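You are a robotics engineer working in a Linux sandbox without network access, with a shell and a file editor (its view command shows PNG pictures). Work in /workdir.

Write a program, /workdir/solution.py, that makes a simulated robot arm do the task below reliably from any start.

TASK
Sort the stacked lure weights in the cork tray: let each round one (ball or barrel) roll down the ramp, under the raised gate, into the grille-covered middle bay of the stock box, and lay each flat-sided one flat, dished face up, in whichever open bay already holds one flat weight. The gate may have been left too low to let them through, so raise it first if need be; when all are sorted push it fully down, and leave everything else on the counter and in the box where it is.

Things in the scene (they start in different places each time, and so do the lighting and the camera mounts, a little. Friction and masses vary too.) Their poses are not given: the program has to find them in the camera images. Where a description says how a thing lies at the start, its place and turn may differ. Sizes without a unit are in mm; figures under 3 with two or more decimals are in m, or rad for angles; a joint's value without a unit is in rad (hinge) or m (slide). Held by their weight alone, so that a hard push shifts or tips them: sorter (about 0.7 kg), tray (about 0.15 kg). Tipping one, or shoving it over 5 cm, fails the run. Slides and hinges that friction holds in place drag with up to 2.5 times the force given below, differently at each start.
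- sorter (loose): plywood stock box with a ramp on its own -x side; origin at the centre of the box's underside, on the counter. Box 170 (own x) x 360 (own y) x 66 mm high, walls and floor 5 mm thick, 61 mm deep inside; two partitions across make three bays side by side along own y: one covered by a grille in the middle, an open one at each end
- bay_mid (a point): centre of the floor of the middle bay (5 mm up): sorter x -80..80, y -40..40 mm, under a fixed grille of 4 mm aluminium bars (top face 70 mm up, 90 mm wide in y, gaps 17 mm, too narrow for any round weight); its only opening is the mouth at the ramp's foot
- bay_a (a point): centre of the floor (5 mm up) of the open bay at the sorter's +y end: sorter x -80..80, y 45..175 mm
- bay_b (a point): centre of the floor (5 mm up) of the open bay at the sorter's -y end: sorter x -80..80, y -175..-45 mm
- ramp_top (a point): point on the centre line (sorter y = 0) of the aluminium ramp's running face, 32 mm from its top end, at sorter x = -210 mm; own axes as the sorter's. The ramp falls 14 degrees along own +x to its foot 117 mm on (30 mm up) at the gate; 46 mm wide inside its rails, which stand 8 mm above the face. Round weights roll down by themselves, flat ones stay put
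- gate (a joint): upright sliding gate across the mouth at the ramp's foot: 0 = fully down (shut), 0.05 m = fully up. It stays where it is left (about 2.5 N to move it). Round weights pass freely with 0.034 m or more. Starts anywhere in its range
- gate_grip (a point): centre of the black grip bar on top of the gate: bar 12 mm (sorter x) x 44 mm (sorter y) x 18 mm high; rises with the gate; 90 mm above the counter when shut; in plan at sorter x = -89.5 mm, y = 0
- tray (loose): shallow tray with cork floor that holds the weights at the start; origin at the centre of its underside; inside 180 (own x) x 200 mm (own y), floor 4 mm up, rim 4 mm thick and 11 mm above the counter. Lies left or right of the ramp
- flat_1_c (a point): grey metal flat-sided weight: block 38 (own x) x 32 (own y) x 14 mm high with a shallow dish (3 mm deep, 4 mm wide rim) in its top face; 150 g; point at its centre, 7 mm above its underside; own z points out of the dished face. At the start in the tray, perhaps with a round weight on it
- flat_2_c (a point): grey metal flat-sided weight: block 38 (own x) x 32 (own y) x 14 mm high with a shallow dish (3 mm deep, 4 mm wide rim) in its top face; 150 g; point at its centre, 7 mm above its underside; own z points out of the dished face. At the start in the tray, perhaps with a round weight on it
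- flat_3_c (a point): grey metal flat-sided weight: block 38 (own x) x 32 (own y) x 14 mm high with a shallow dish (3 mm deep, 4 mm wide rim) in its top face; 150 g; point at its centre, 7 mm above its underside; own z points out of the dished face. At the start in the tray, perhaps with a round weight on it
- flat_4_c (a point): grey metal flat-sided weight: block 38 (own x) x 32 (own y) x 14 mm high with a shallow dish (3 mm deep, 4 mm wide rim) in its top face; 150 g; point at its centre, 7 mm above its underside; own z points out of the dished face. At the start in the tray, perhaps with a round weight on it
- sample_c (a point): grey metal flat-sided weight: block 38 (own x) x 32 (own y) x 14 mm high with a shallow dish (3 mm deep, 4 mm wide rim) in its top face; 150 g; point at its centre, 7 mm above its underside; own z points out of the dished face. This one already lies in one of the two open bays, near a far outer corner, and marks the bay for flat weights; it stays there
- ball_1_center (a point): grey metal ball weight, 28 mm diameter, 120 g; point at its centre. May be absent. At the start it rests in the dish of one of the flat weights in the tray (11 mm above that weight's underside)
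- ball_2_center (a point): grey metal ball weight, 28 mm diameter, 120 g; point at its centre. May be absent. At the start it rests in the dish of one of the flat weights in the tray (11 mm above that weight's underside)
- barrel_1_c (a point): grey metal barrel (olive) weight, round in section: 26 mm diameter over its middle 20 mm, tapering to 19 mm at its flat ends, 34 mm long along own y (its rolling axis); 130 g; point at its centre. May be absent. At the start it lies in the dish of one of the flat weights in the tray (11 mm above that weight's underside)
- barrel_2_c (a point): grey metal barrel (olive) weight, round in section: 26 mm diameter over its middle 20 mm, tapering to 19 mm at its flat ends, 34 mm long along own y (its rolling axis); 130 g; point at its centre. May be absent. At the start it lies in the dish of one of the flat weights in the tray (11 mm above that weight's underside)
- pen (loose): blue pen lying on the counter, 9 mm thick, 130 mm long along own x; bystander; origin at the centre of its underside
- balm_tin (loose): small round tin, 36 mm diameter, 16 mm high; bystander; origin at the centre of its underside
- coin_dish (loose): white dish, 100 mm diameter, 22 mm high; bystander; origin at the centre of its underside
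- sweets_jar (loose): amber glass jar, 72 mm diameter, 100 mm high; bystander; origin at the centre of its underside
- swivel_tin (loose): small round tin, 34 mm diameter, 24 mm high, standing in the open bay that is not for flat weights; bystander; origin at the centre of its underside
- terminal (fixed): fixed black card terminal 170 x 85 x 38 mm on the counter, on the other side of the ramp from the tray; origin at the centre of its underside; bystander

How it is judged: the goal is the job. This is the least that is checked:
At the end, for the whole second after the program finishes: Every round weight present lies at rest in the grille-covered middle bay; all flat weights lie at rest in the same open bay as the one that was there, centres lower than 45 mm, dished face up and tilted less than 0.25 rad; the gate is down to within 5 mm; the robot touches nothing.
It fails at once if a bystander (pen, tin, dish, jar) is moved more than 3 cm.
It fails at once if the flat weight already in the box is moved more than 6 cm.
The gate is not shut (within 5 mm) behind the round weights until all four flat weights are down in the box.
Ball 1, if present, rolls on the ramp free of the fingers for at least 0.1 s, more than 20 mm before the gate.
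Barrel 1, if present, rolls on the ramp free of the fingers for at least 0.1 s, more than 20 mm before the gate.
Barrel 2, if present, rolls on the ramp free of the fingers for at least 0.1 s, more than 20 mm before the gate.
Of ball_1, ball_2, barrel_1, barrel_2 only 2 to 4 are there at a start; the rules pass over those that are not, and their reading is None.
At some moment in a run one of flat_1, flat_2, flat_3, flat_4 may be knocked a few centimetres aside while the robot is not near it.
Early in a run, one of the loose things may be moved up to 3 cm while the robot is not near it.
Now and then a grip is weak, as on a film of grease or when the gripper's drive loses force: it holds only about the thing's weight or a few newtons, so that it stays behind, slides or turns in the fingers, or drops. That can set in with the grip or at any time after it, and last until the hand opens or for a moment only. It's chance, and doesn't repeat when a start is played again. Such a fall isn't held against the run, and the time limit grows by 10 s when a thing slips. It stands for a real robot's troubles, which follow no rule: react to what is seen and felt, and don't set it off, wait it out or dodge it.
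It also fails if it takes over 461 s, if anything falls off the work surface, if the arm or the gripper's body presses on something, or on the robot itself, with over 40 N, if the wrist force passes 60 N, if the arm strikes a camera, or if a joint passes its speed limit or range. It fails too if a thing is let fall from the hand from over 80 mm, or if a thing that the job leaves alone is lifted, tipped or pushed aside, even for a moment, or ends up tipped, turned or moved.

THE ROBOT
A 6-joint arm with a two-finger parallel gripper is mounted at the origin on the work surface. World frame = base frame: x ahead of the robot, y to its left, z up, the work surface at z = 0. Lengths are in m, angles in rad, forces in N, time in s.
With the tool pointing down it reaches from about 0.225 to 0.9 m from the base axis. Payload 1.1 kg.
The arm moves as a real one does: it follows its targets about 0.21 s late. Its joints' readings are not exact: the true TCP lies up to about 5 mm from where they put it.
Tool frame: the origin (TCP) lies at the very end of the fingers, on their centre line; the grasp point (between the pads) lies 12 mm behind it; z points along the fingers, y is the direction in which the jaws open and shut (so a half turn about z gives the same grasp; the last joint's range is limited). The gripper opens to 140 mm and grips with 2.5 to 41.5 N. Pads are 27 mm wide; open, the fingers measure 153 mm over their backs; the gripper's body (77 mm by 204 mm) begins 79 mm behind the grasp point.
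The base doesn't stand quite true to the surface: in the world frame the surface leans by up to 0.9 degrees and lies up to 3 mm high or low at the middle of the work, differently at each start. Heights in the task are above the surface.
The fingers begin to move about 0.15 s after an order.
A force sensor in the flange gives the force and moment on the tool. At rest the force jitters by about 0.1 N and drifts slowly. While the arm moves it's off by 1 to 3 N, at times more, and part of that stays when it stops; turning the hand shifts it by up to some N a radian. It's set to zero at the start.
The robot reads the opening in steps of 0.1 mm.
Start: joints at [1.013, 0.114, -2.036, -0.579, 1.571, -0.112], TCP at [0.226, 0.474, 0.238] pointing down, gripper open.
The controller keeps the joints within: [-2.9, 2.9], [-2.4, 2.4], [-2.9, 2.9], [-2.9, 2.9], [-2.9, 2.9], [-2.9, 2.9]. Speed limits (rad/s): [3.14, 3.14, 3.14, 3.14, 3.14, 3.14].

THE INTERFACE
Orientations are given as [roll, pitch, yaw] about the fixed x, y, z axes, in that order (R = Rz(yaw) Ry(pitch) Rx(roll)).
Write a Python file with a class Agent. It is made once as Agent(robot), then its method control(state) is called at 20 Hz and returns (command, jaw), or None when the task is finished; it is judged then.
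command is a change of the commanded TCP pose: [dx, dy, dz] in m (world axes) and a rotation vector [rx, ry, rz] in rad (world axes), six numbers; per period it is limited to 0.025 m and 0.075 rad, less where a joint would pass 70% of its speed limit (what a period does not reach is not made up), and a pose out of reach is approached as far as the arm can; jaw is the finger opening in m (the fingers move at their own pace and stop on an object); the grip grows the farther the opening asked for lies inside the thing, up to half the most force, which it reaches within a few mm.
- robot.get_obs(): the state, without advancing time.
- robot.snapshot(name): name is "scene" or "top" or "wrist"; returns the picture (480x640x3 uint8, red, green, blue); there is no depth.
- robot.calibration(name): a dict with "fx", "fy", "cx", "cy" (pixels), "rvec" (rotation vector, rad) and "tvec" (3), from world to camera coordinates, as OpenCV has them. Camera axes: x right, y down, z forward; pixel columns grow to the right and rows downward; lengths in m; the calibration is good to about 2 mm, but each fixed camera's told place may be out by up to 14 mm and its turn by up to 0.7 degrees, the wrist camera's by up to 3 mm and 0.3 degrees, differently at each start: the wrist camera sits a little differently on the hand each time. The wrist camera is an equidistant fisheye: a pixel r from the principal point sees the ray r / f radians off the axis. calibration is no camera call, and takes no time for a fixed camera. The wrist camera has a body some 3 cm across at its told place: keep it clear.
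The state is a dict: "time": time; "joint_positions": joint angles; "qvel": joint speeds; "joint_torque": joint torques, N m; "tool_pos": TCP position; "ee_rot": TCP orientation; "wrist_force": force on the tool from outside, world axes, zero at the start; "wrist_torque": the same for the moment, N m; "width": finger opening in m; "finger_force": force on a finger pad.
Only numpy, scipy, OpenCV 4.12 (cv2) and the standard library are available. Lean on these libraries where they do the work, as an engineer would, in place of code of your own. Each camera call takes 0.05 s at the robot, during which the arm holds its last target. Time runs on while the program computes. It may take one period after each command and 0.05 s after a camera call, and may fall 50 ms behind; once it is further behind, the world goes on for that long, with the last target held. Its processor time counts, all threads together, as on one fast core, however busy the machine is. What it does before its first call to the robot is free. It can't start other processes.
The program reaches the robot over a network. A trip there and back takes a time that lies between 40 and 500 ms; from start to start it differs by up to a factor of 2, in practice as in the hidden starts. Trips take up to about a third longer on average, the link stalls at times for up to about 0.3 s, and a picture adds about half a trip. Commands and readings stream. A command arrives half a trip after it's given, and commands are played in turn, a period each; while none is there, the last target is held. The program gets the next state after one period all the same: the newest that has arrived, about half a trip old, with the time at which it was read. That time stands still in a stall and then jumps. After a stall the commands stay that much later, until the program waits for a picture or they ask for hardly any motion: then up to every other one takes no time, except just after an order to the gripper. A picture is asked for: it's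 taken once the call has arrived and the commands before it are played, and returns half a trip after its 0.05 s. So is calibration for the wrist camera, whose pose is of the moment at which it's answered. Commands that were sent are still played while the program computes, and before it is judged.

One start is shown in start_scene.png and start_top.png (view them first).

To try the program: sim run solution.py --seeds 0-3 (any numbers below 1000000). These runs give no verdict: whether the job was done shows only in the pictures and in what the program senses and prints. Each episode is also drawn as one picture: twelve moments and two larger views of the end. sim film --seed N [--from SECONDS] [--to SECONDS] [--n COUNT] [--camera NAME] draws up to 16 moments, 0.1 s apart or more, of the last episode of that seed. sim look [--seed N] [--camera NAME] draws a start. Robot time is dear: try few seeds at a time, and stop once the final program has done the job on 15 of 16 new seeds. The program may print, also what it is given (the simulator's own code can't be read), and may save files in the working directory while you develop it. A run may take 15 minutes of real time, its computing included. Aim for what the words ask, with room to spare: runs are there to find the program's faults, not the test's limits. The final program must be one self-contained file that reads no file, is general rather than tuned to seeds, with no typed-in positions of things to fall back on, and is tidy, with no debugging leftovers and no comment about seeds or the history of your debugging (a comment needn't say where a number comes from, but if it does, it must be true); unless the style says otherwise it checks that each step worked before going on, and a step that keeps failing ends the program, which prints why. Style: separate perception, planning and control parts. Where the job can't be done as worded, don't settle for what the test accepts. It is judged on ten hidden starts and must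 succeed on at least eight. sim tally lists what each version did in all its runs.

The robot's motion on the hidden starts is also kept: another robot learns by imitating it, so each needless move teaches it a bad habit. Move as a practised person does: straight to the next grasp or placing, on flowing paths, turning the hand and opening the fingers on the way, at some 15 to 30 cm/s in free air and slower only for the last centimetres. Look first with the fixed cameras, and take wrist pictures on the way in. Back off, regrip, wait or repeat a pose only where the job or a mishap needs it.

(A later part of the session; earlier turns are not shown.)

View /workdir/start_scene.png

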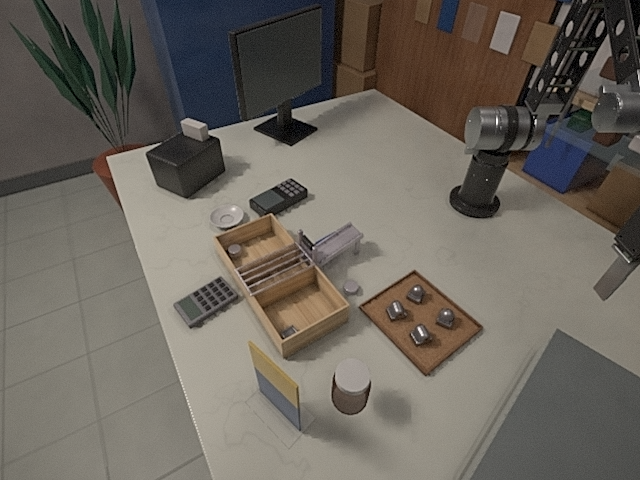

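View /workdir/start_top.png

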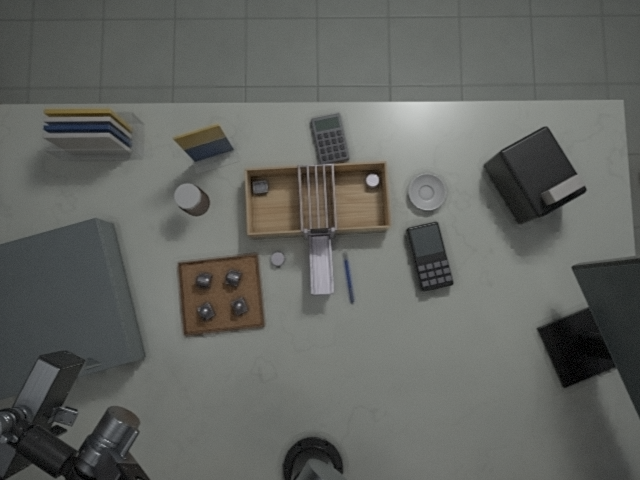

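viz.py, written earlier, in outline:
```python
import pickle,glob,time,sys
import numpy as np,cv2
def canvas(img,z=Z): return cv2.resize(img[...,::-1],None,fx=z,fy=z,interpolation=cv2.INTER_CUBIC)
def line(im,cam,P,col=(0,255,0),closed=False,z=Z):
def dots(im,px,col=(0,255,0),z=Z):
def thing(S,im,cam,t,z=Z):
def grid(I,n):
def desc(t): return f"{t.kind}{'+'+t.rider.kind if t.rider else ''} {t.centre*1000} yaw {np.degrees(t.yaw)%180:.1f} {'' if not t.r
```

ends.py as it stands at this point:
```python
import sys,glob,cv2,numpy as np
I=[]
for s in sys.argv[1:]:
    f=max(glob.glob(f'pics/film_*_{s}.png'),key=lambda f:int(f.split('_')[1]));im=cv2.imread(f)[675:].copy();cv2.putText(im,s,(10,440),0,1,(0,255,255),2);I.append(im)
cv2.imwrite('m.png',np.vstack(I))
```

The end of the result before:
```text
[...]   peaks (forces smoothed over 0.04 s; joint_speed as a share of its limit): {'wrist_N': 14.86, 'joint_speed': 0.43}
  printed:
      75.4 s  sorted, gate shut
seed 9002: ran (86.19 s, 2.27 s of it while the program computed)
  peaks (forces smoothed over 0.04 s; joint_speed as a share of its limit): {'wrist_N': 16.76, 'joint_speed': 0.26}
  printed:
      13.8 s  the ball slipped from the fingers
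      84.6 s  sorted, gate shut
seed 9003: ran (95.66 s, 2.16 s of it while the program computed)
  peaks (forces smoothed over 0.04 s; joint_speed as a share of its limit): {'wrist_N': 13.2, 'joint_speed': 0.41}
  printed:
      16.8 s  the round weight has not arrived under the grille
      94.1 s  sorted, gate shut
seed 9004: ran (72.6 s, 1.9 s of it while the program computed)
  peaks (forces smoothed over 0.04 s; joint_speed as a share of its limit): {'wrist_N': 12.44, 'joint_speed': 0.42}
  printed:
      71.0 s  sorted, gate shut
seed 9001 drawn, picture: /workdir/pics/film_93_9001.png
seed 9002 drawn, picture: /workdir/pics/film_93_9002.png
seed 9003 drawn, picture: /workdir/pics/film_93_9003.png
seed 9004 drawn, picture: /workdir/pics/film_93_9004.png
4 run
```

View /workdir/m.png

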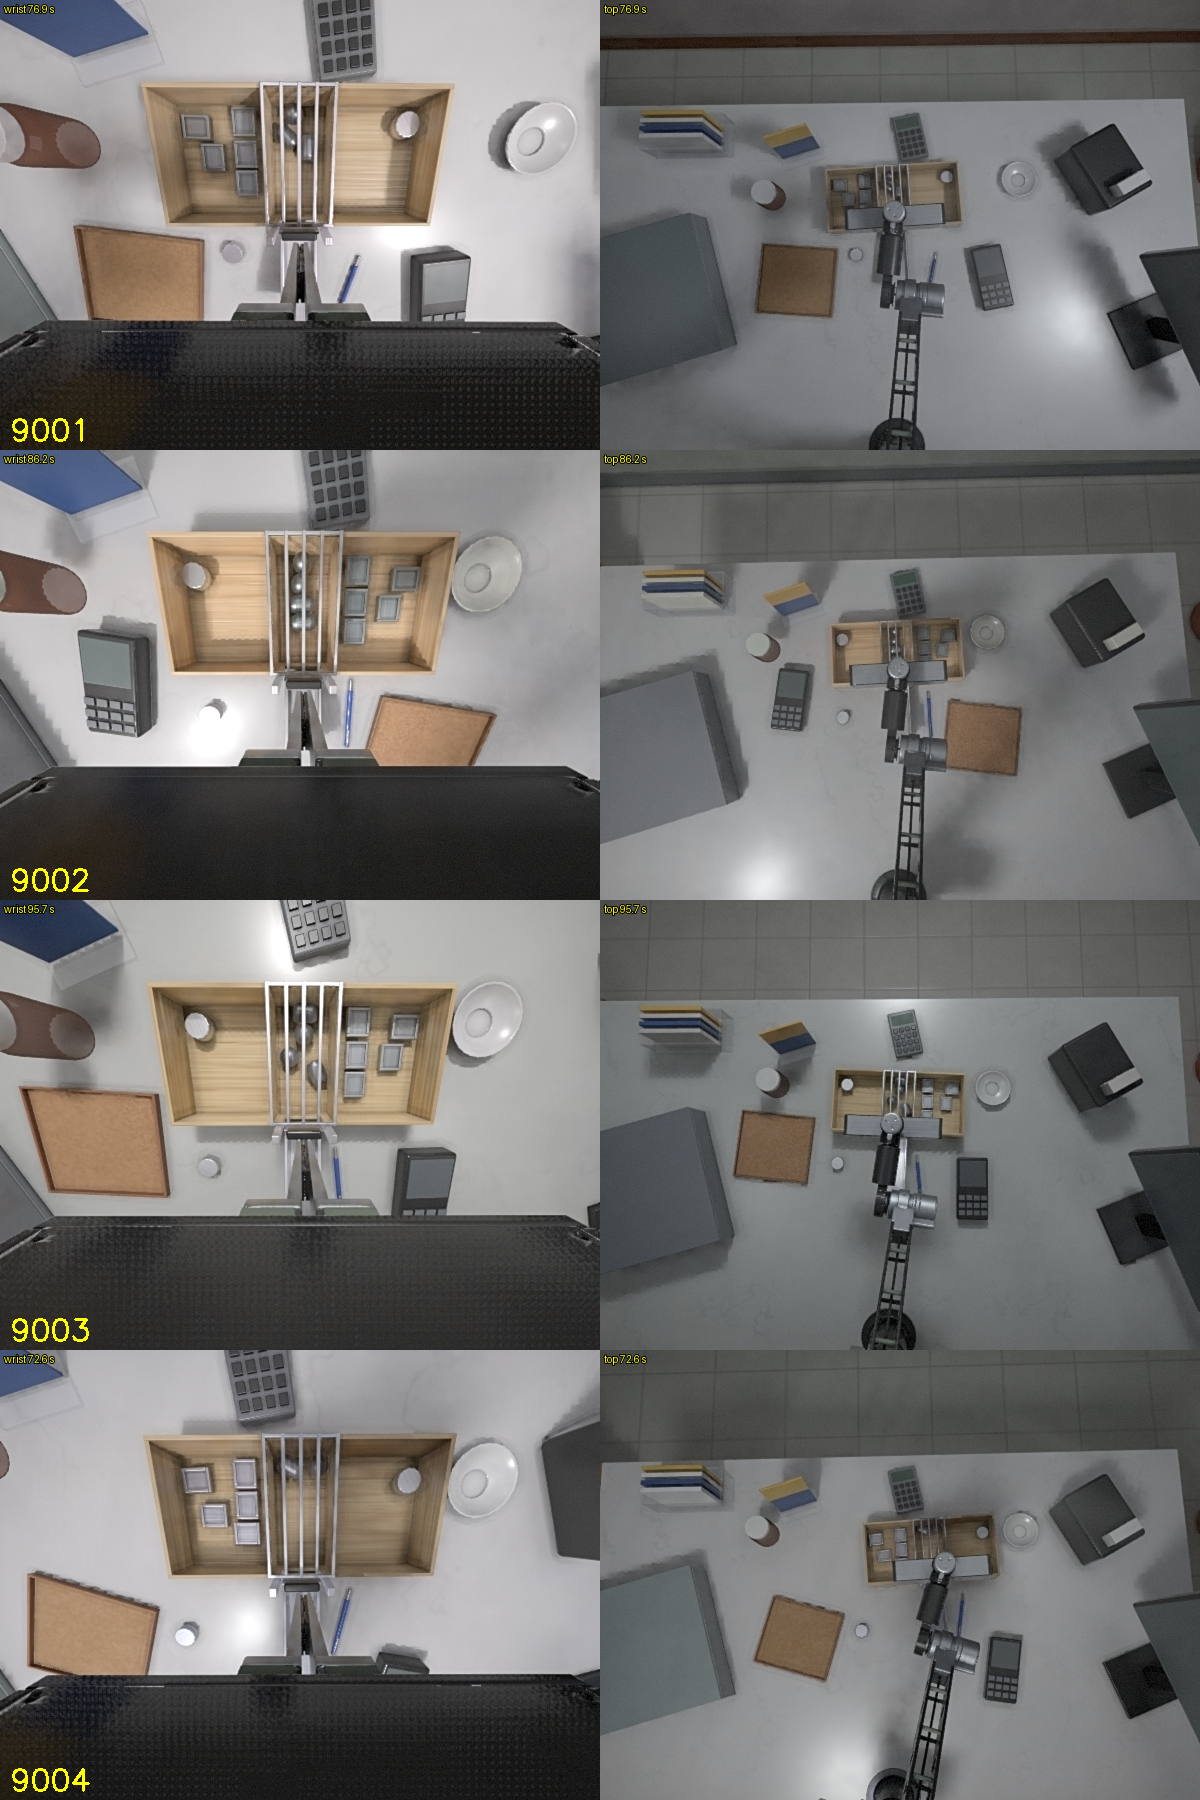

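```bash
cd /workdir && cp $(sim film --seed 9003 --from 10 --to 28 --n 12 --camera wrist | awk '{print $2}') m2.png; sim run solution.py --seeds 9005-9008 && python3 ends.py 9005 9006 9007 9008
```

View /workdir/m2.png

View /workdir/m.png

```text
seed 9005: ran (92.47 s, 1.98 s of it while the program computed)
  peaks (forces smoothed over 0.04 s; joint_speed as a share of its limit): {'wrist_N': 15.79, 'joint_speed': 0.37}
  printed:
      53.6 s  the flat slipped from the fingers
      90.7 s  sorted, gate shut
seed 9006: ran (78.18 s, 1.88 s of it while the program computed)
  peaks (forces smoothed over 0.04 s; joint_speed as a share of its limit): {'wrist_N': 16.06, 'joint_speed': 0.41}
  printed:
      76.6 s  sorted, gate shut
seed 9007: ran (80.93 s, 1.85 s of it while the program computed)
  peaks (forces smoothed over 0.04 s; joint_speed as a share of its limit): {'wrist_N': 15.63, 'joint_speed': 0.25}
  printed:
      79.3 s  sorted, gate shut
seed 9008: ran (88.37 s, 1.9 s of it while the program computed)
  peaks (forces smoothed over 0.04 s; joint_speed as a share of its limit): {'wrist_N': 13.3, 'joint_speed': 0.29}
  printed:
      16.7 s  the ball slipped from the fingers
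      86.6 s  sorted, gate shut
seed 9005 drawn, picture: /workdir/pics/film_97_9005.png
seed 9006 drawn, picture: /workdir/pics/film_97_9006.png
seed 9007 drawn, picture: /workdir/pics/film_97_9007.png
seed 9008 drawn, picture: /workdir/pics/film_97_9008.png
4 run
```

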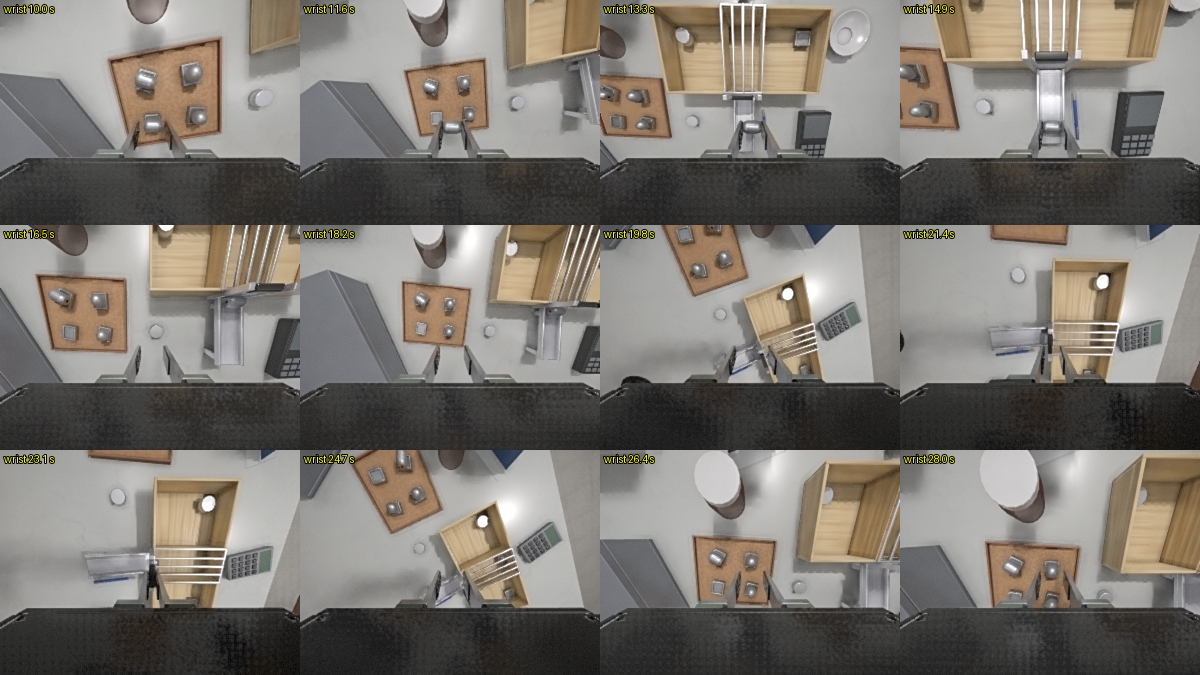

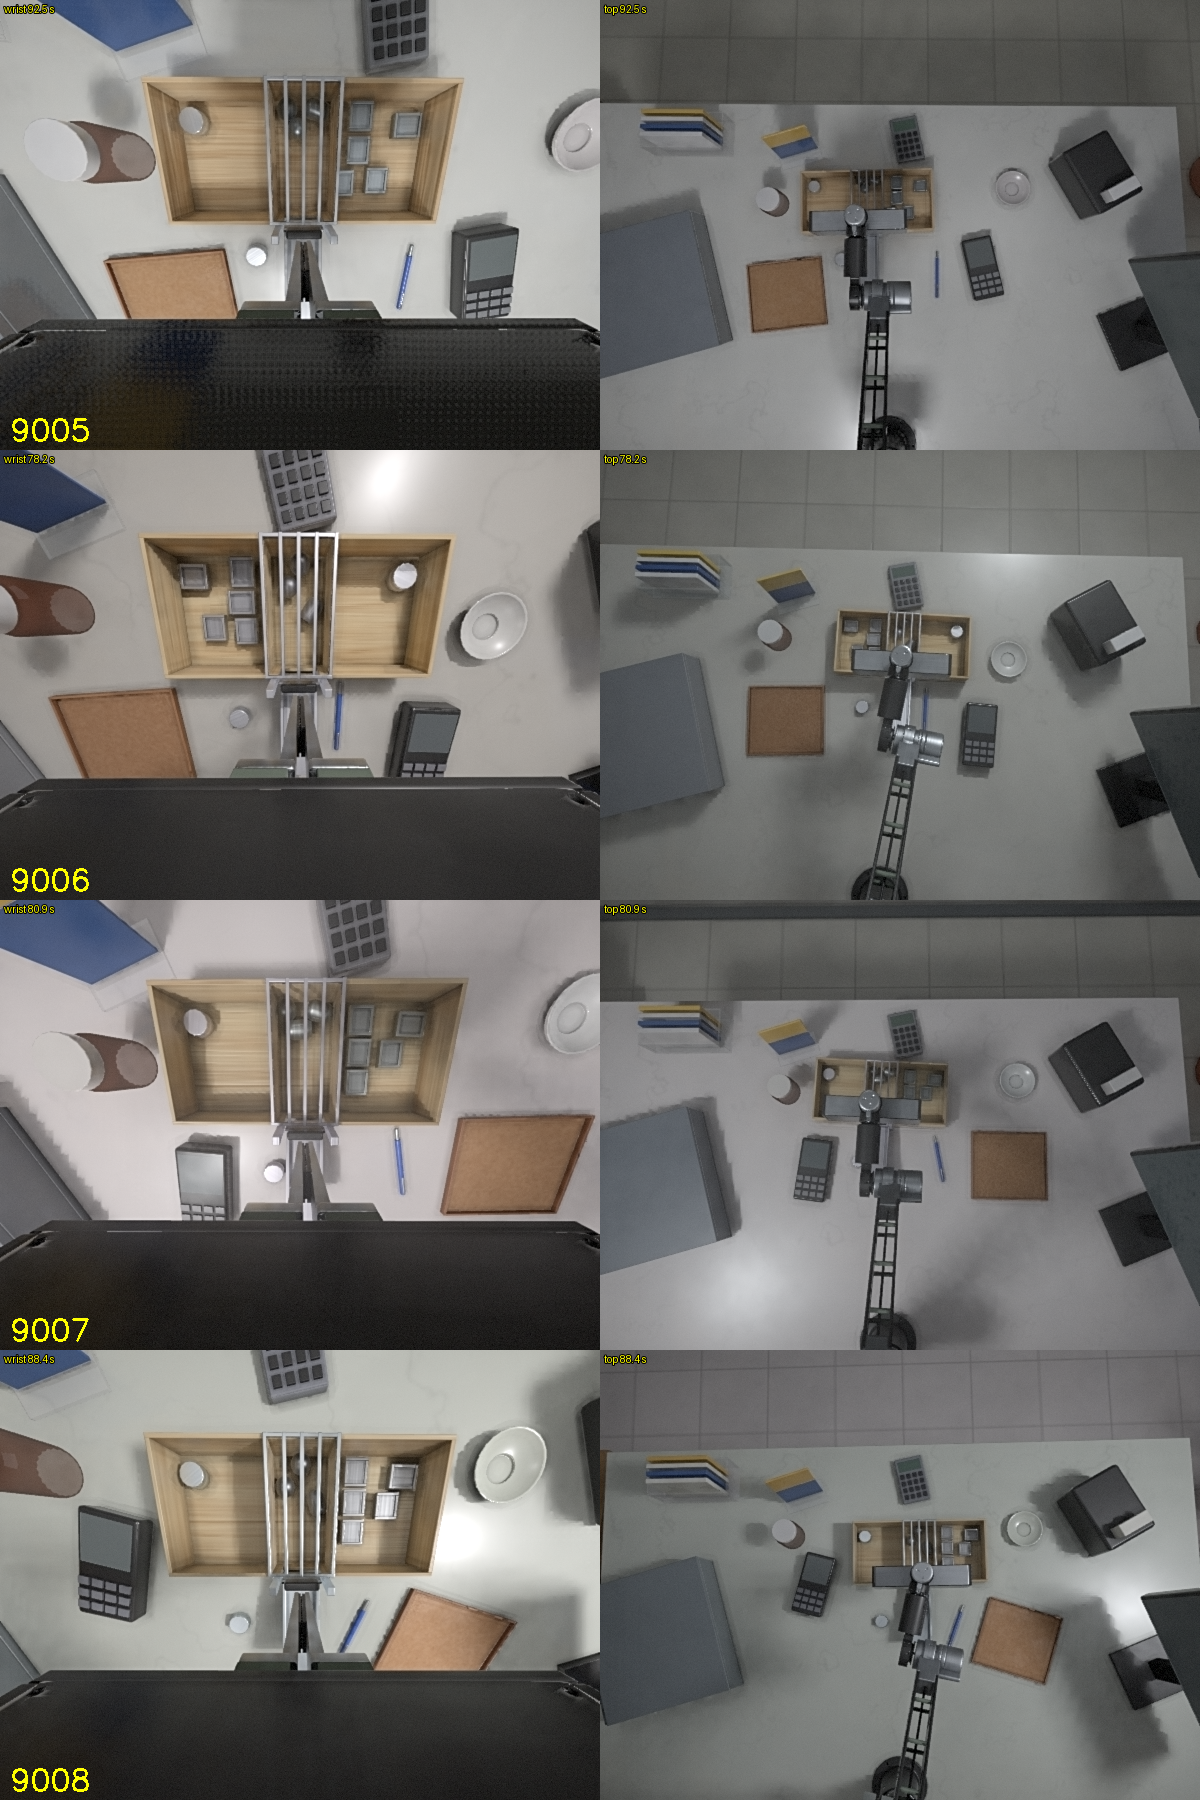

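```bash
cd /workdir && cp $(sim film --seed 9003 --from 3 --to 9.5 --n 12 --camera wrist | awk '{print $2}') m2.png; sim run solution.py --seeds 9009-9012 && python3 ends.py 9009 9010 9011 9012
```

View /workdir/m2.png

View /workdir/m.png

```text
seed 9009: ran (77.38 s, 1.75 s of it while the program computed)
  peaks (forces smoothed over 0.04 s; joint_speed as a share of its limit): {'wrist_N': 12.33, 'joint_speed': 0.27}
  printed:
      75.8 s  sorted, gate shut
seed 9010: ran (74.74 s, 1.86 s of it while the program computed)
  peaks (forces smoothed over 0.04 s; joint_speed as a share of its limit): {'wrist_N': 14.42, 'joint_speed': 0.29}
  printed:
      50.0 s  the flat slipped from the fingers
      73.1 s  sorted, gate shut
seed 9011: ran (105.34 s, 2.33 s of it while the program computed)
  peaks (forces smoothed over 0.04 s; joint_speed as a share of its limit): {'wrist_N': 12.17, 'joint_speed': 0.25}
  printed:
      16.2 s  the barrel slipped from the fingers
     103.6 s  sorted, gate shut
seed 9012: ran (84.08 s, 2.26 s of it while the program computed)
  peaks (forces smoothed over 0.04 s; joint_speed as a share of its limit): {'wrist_N': 10.96, 'joint_speed': 0.32}
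  printed:
      34.1 s  the flat slipped from the fingers
      68.3 s  the flat slipped from the fingers
      82.4 s  sorted, gate shut
seed 9009 drawn, picture: /workdir/pics/film_101_9009.png
seed 9010 drawn, picture: /workdir/pics/film_101_9010.png
seed 9011 drawn, picture: /workdir/pics/film_101_9011.png
seed 9012 drawn, picture: /workdir/pics/film_101_9012.png
4 run
```

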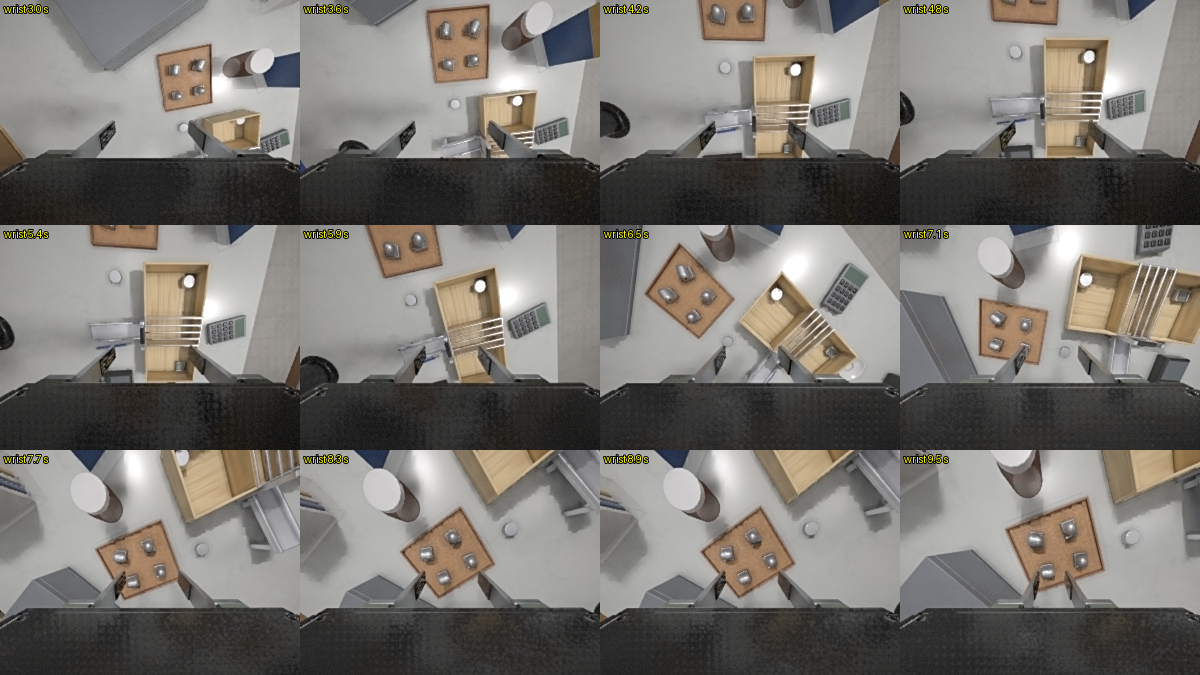

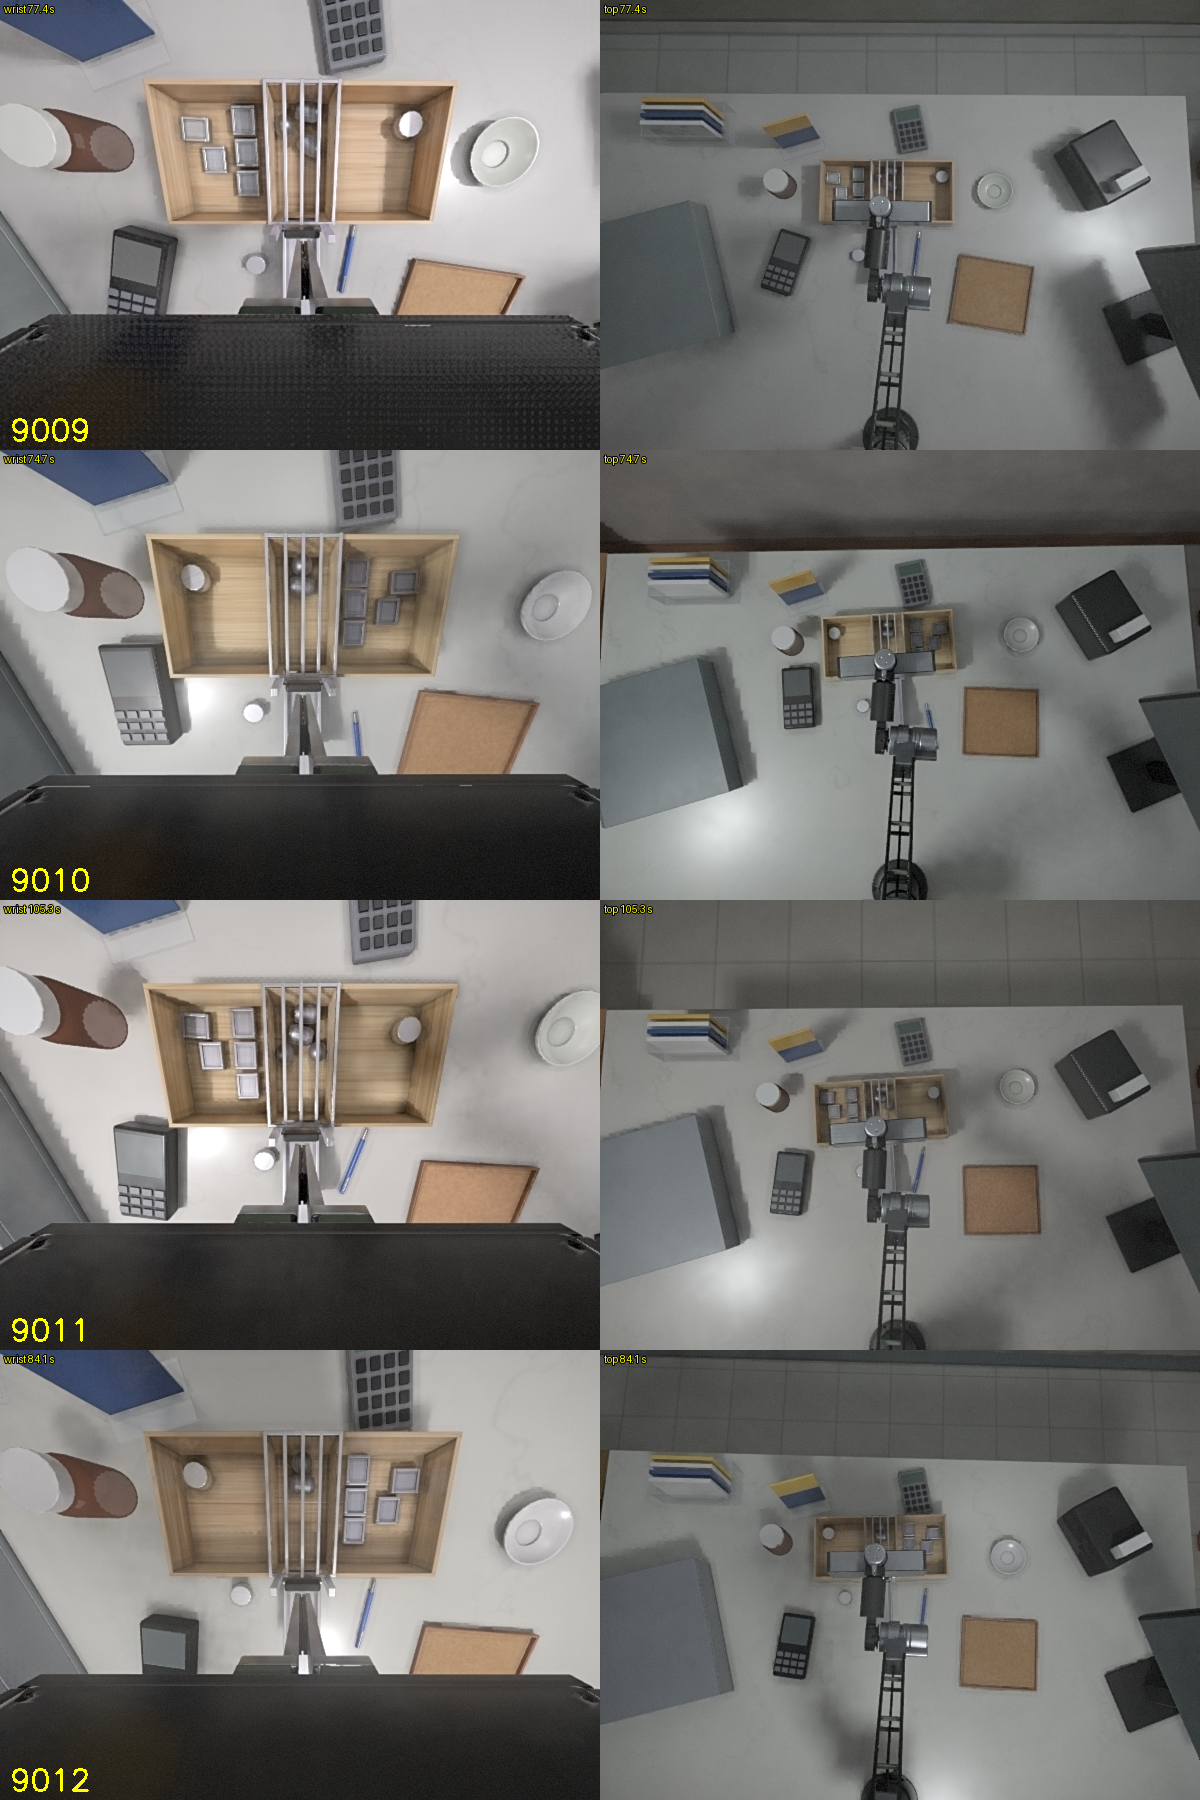

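```bash
cd /workdir && sim run solution.py --seeds 9013-9016 && python3 ends.py 9013 9014 9015 9016; sim tally | tail -3; md5sum solution.py; grep -n -i "dbg\|seed\|open(" solution.py; grep -n "^import\|^from" solution.py
```

View /workdir/m.png

```text
seed 9013: ran (88.93 s, 2.4 s of it while the program computed)
  peaks (forces smoothed over 0.04 s; joint_speed as a share of its limit): {'wrist_N': 15.3, 'joint_speed': 0.39}
  printed:
      87.3 s  sorted, gate shut
seed 9014: ran (63.0 s, 1.93 s of it while the program computed)
  peaks (forces smoothed over 0.04 s; joint_speed as a share of its limit): {'wrist_N': 11.47, 'joint_speed': 0.19}
  printed:
      61.3 s  sorted, gate shut
seed 9015: ran (83.35 s, 2.0 s of it while the program computed)
  peaks (forces smoothed over 0.04 s; joint_speed as a share of its limit): {'wrist_N': 13.18, 'joint_speed': 0.32}
  printed:
      68.0 s  the flat slipped from the fingers
      81.7 s  sorted, gate shut
seed 9016: ran (89.16 s, 2.2 s of it while the program computed)
  peaks (forces smoothed over 0.04 s; joint_speed as a share of its limit): {'wrist_N': 12.37, 'joint_speed': 0.42}
  printed:
      87.5 s  sorted, gate shut
seed 9013 drawn, picture: /workdir/pics/film_105_9013.png
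seed 9014 drawn, picture: /workdir/pics/film_105_9014.png
seed 9015 drawn, picture: /workdir/pics/film_105_9015.png
seed 9016 drawn, picture: /workdir/pics/film_105_9016.png
4 run
version 27, solution.py: 16 runs, on seeds 8001-8016; peak wrist force 17 N, highest fall 56 mm, largest shift of a thing to be left alone 3 mm
version 28, dev.py: 1 runs, on seeds 8015; peak wrist force 14 N, highest fall 55 mm, largest shift of a thing to be left alone 3 mm
version 29, solution.py as it stands: 16 runs, on seeds 9001-9016; peak wrist force 17 N, highest fall 55 mm, largest shift of a thing to be left alone 7 mm
f90a5b94fd9093362995da7a12d746a6  solution.py
7:import itertools
8:from dataclasses import dataclass, replace
10:import cv2
11:import numpy as np
12:from scipy.ndimage import gaussian_filter1d, maximum_filter, median_filter
13:from scipy.spatial.transform import Rotation
```

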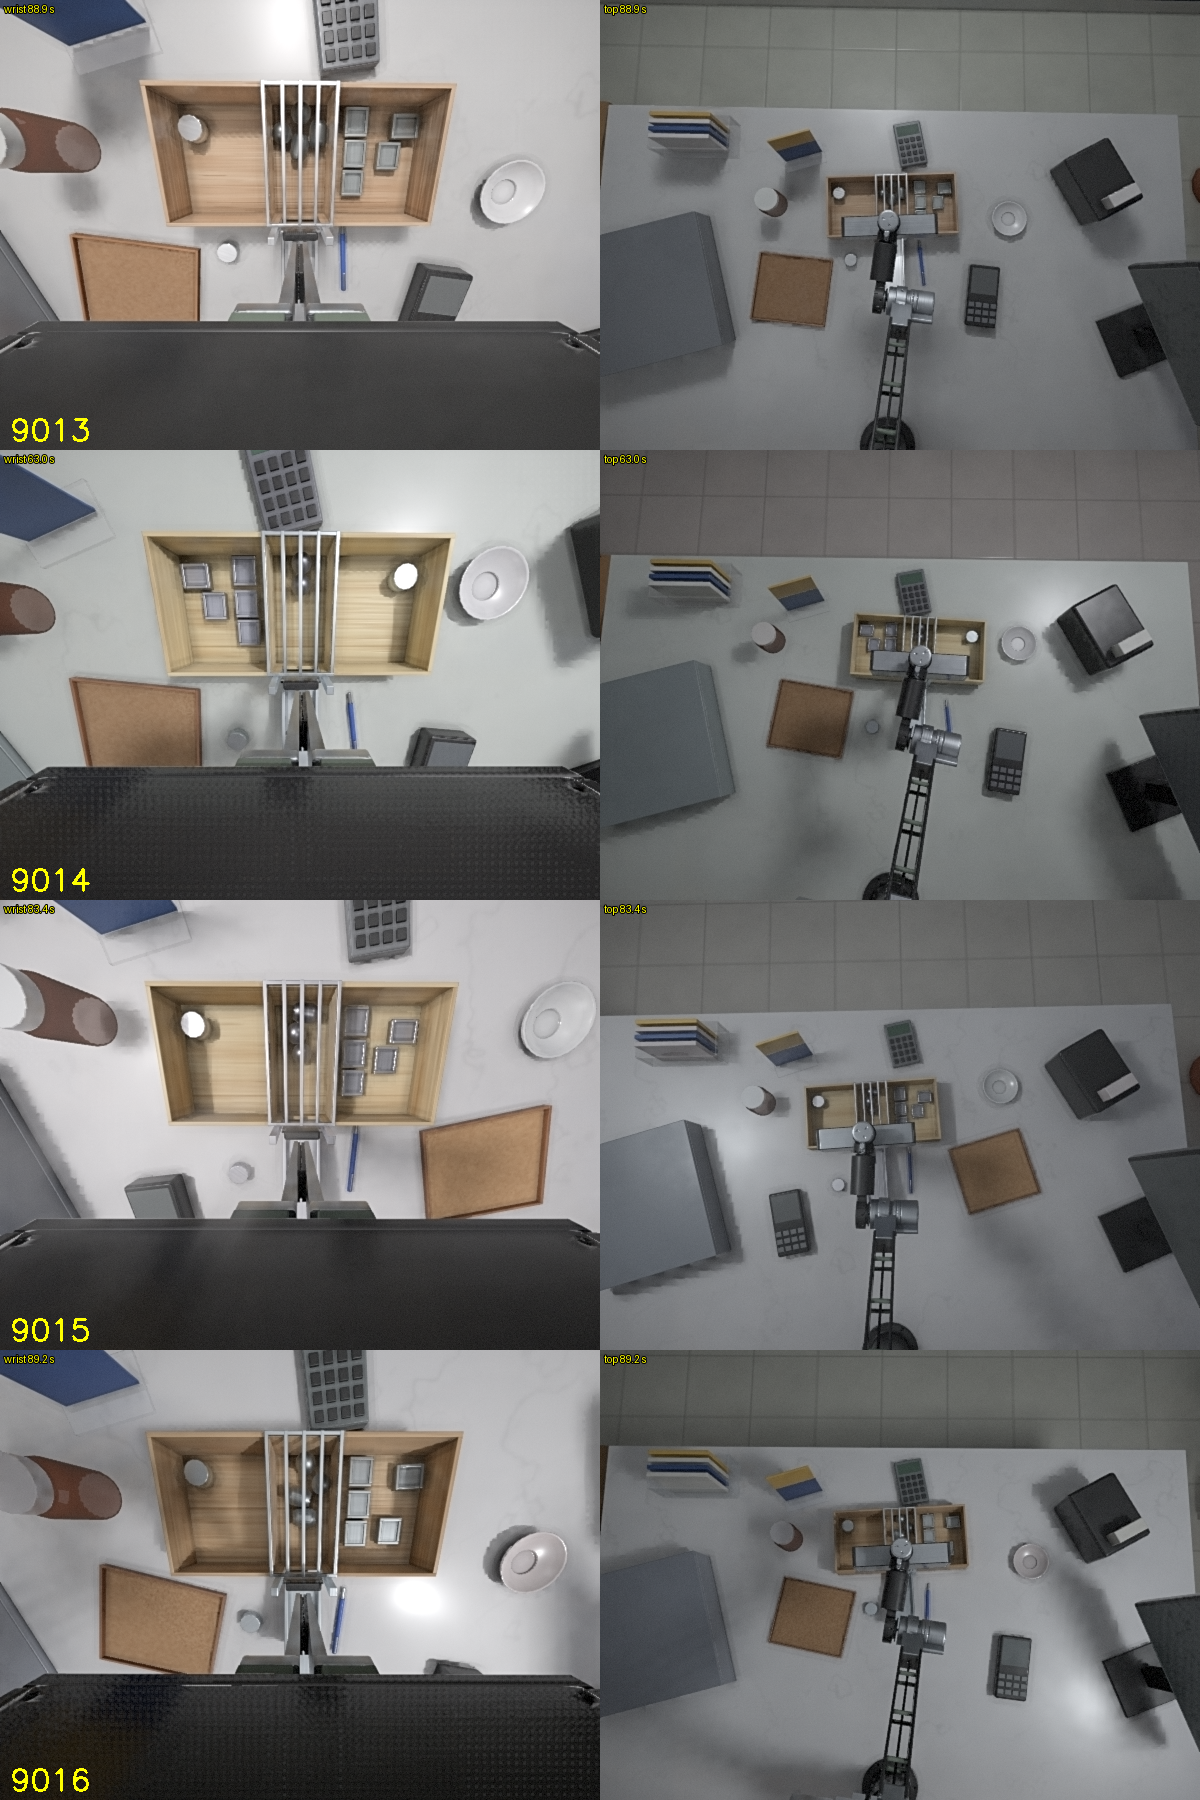

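```bash
cd /workdir && for s in $(seq 9001 9016); do cp $(sim look --seed $s --camera top | awk '{print $2}') looks/$s.png; done; python3 - <<'E'
import cv2,glob,numpy as np
I=[]
for s in range(9001,9017):
    a=cv2.resize(cv2.imread(f'looks/{s}.png',0),(600,450),interpolation=cv2.INTER_AREA)
    b=cv2.imread(sorted(glob.glob(f'pics/film_*_{s}.png'))[0],0)[675:,600:]
    a=np.uint8(np.clip(a*1.5*np.median(b)/np.median(a),0,255));b=np.uint8(np.clip(b*1.5,0,255))
    m=np.zeros_like(a);m[90:160]=1;m[90:400,:130]=1;m[90:400,480:]=1
    hp=lambda x:np.float32(x)-cv2.GaussianBlur(np.float32(x),(0,0),6)
    _,W=cv2.findTransformECC(hp(b),hp(a),np.eye(2,3,dtype=np.float32),cv2.MOTION_AFFINE,(3,100,1e-5),m,5)
    a=cv2.warpAffine(a,W,(600,450),flags=cv2.INTER_LINEAR|cv2.WARP_INVERSE_MAP)
    a,b=(np.uint8(np.clip(140+2*hp(x),0,255)) for x in (a,b))
    im=cv2.resize(np.dstack([b,b,a])[140:335,135:455].copy(),None,fx=1.55,fy=1.55,interpolation=cv2.INTER_CUBIC);cv2.putText(im,str(s),(4,20),0,.7,(0,255,255),2);I.append(im)
cv2.imwrite('m2.png',np.vstack([np.hstack(I[k:k+4]) for k in range(0,16,4)]))
E
```

View /workdir/m2.png

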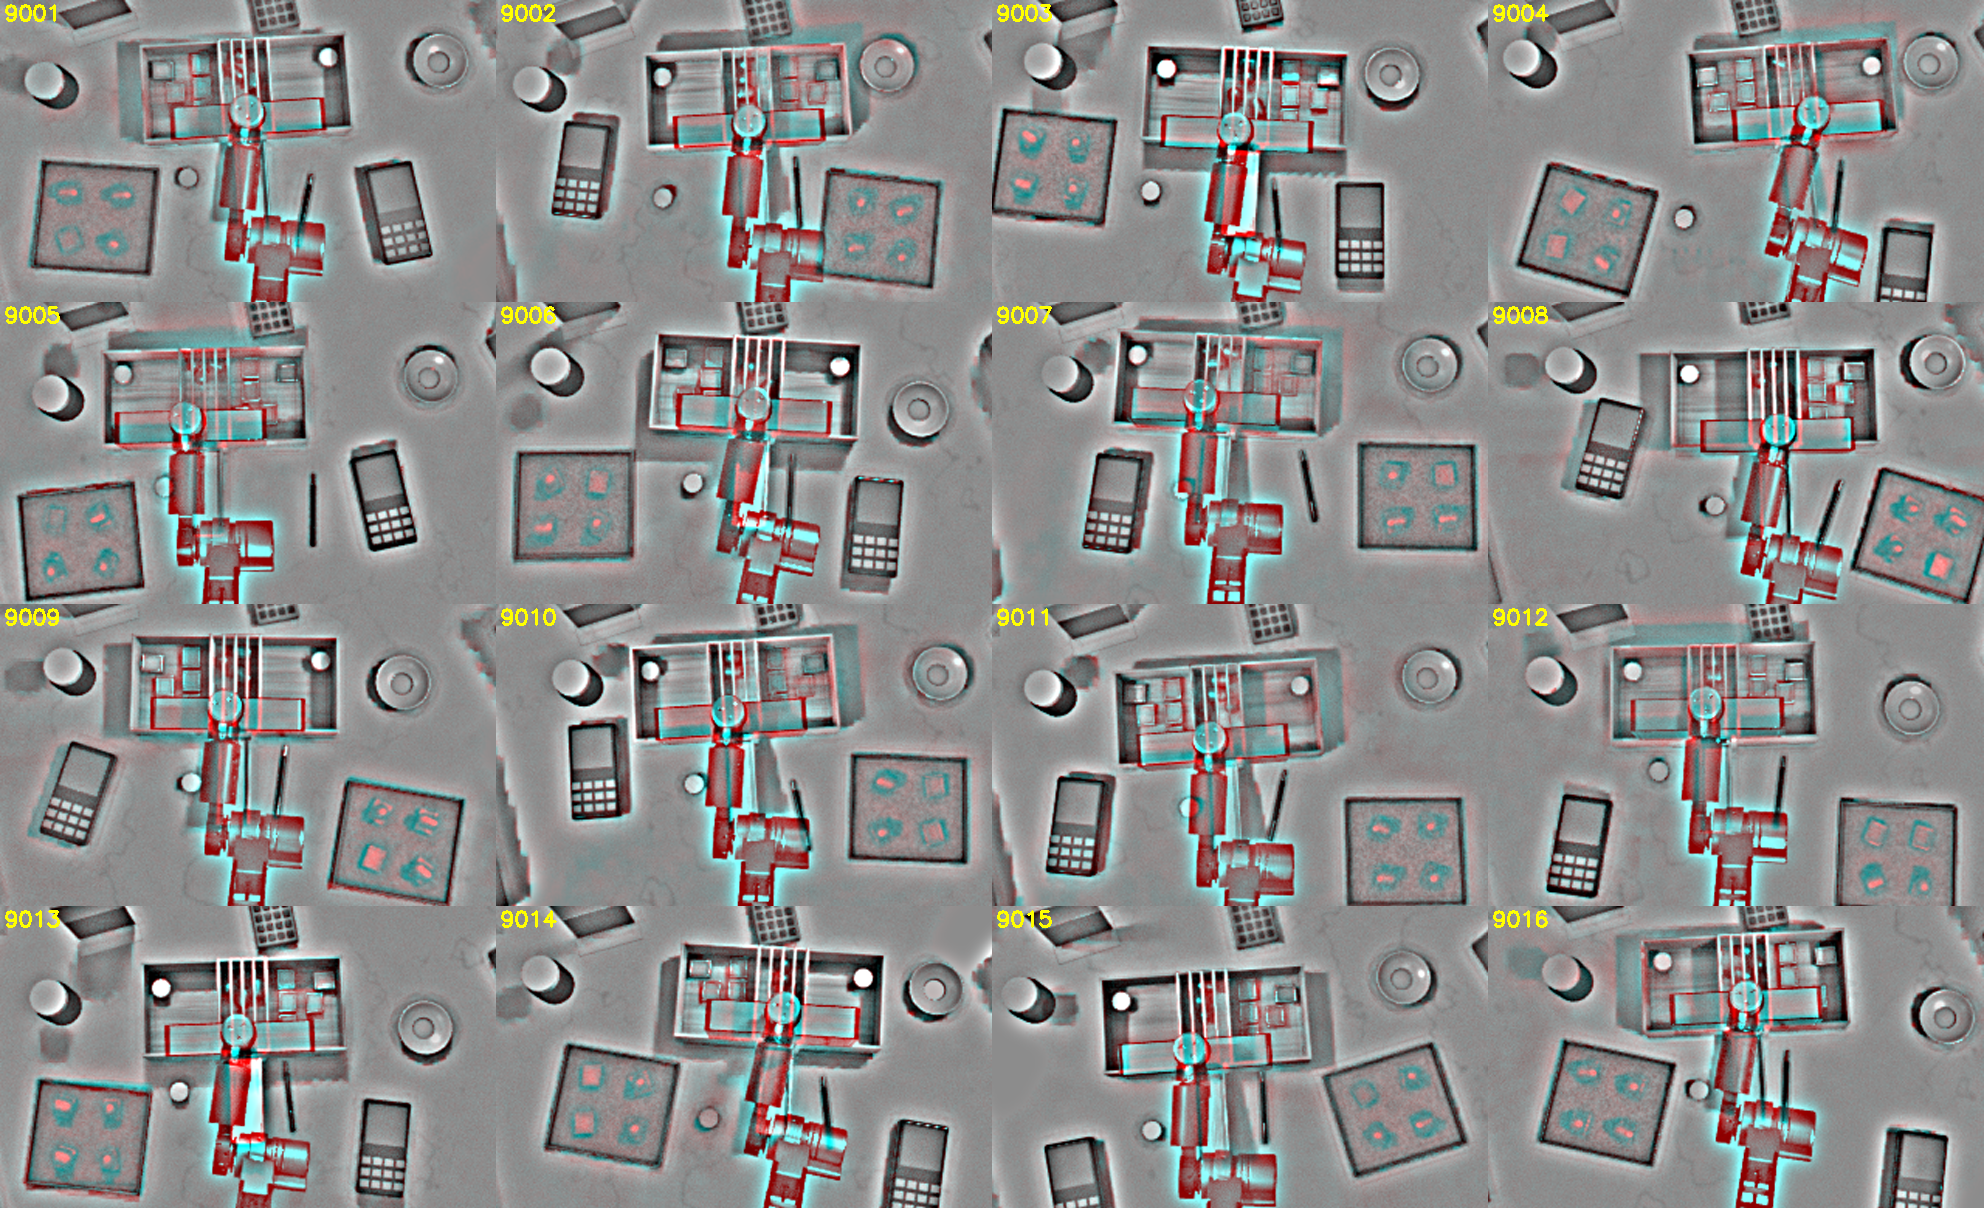

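```bash
cd /workdir && sim tally --help | head -20; python3 - <<'E'
from viz import *
for f in sorted(glob.glob('data/r_*.pkl')+glob.glob('data/v1/r_*.pkl')):
    L=[(s,p,j) for s,p,j in load(f)['log']]
    G=[s for s,p,j in L if s['finger_force']>1 and .010<s['width']<.013]
    if len(G)<5: continue
    F=np.array([s['wrist_force'] for s in G]);z=np.array([s['tool_pos'][2] for s in G]);F=F-F[0]
    print(f,'rise %.0f'%((z.max()-z[0])*1000),'Fz',F[::3,2].round(1),'Fx',F[::3,0].round(1))
E
```

```text
usage: sim tally [-h] [program]

positional arguments:
  program

options:
  -h, --help  show this help message and exit
data/r_0053555.pkl rise 38 Fz [ 0.   1.3  1.6  1.8 -4.4 -4.5 -4.4 -4.5 -5.  -3.9 -4.3] Fx [ 0.  -2.1 -2.5 -2.3 -0.  -1.5 -3.1 -1.5 -3.1 -2.6 -2.2]
data/r_0070355.pkl rise 13 Fz [ 0.   0.9  2.6 -1.6 -9.  -9.5 -9. ] Fx [ 0.  -0.7 -1.9  1.2  1.  -0.3 -0.4]
data/r_0071415.pkl rise 42 Fz [ 0.   4.2  6.3  6.5 -1.7 -4.9 -5.4 -5.2 -5.5 -4.9 -4.8] Fx [ 0.  -2.7 -4.4 -4.6  0.4 -1.9 -2.9 -2.4 -2.4 -2.5 -2.1]
data/r_0088820.pkl rise 25 Fz [ 0.   1.5  1.4  1.1 -4.  -4.8 -4.4 -4.4 -4.9] Fx [ 0.  -1.  -1.  -0.6  1.4 -0.3 -1.8 -1.  -1.2]
data/r_0166520.pkl rise 8 Fz [  0.   -4.5  -2.6  -1.2  -4.  -12.4 -13.6 -13.7] Fx [0.  4.4 3.1 2.1 4.  5.9 4.7 5.4]
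data/r_0197013.pkl rise 31 Fz [ 0.   1.1  3.2  3.5  3.2 -9.  -9.4 -9.4 -9.1 -9. ] Fx [ 0.  -0.3 -1.4 -1.4 -1.1  3.1  0.9  0.5  2.3  2.5]
data/r_0259248.pkl rise 4 Fz [ 0.  -1.7 -0.5 -0.1 -9.2 -9.7] Fx [ 0.   7.6  7.   6.9 10.   8.8]
data/r_0384963.pkl rise 41 Fz [ 0.  -0.2  1.6  1.2 -6.6 -7.3 -8.4 -7.2 -7.5 -8.9] Fx [ 0.  -0.3 -1.2 -1.2  2.3  1.1  1.1 -0.3  0.6  1.1]
data/r_0466075.pkl rise 34 Fz [ 0.   4.7  4.5  4.8  4.6 -1.5 -1.2 -0.5 -1.3 -1.2 -1.1] Fx [0.  1.3 1.2 1.7 1.6 4.  2.  1.6 1.5 1.8 2.3]
data/r_0479422.pkl rise 3 Fz [ 0.   1.2  1.7  1.3 -6.8 -7.4 -5.2] Fx [ 0.  -1.3 -1.4 -0.9  1.7  1.2 -0. ]
data/v1/r_0053555.pkl rise 40 Fz [ 0.   0.7  1.1  0.9 -4.1 -5.6 -5.5 -4.6 -5.4 -4.6 -5.4] Fx [ 0.  -1.9 -2.1 -1.8  0.7 -1.4 -3.3 -3.2 -3.1 -2.8 -2.1]
data/v1/r_0084051.pkl rise 27 Fz [ 0.   5.1  7.1  5.  -3.4 -4.9 -4.3 -5.  -4.7] Fx [ 0.  -3.2 -4.1 -3.1 -0.3 -2.  -1.8 -1.4 -1.7]
data/v1/r_0197013.pkl rise 33 Fz [ 0.   1.7  3.3  3.4  3.2 -7.1 -8.9 -8.5 -8.2 -8.  -7.8] Fx [ 0.  -1.6 -2.9 -2.7 -2.3  1.5  0.4  0.4 -0.3  0.5  0.4]
data/v1/r_0287147.pkl rise 23 Fz [ 0.   5.   5.8  5.5  3.  -4.1 -4.4 -3.3 -3.7] Fx [ 0.  -3.8 -3.9 -3.6 -2.  -1.5 -1.7 -2.7 -2.3]
data/v1/r_0478325.pkl rise 39 Fz [ 0.   3.2  4.3  4.2  2.7 -7.1 -6.9 -6.4 -6.7 -6.5 -7.1] Fx [ 0.  -2.  -2.7 -2.8 -1.7  0.3 -1.4 -1.  -1.3 -0.7 -1.1]
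data/v1/r_0479422.pkl rise 3 Fz [ 0.   1.3  1.4  1.3 -5.6 -7.5 -5.9] Fx [ 0.  -1.5 -1.4 -1.2  1.6  1.3 -0.3]
data/v1/r_0598287.pkl rise 19 Fz [ 0.   4.6  5.9  5.9  5.9 -3.4 -3.4 -2.6 -3.3] Fx [0.  2.1 0.9 1.1 1.5 4.1 1.9 1.7 2.1]
```

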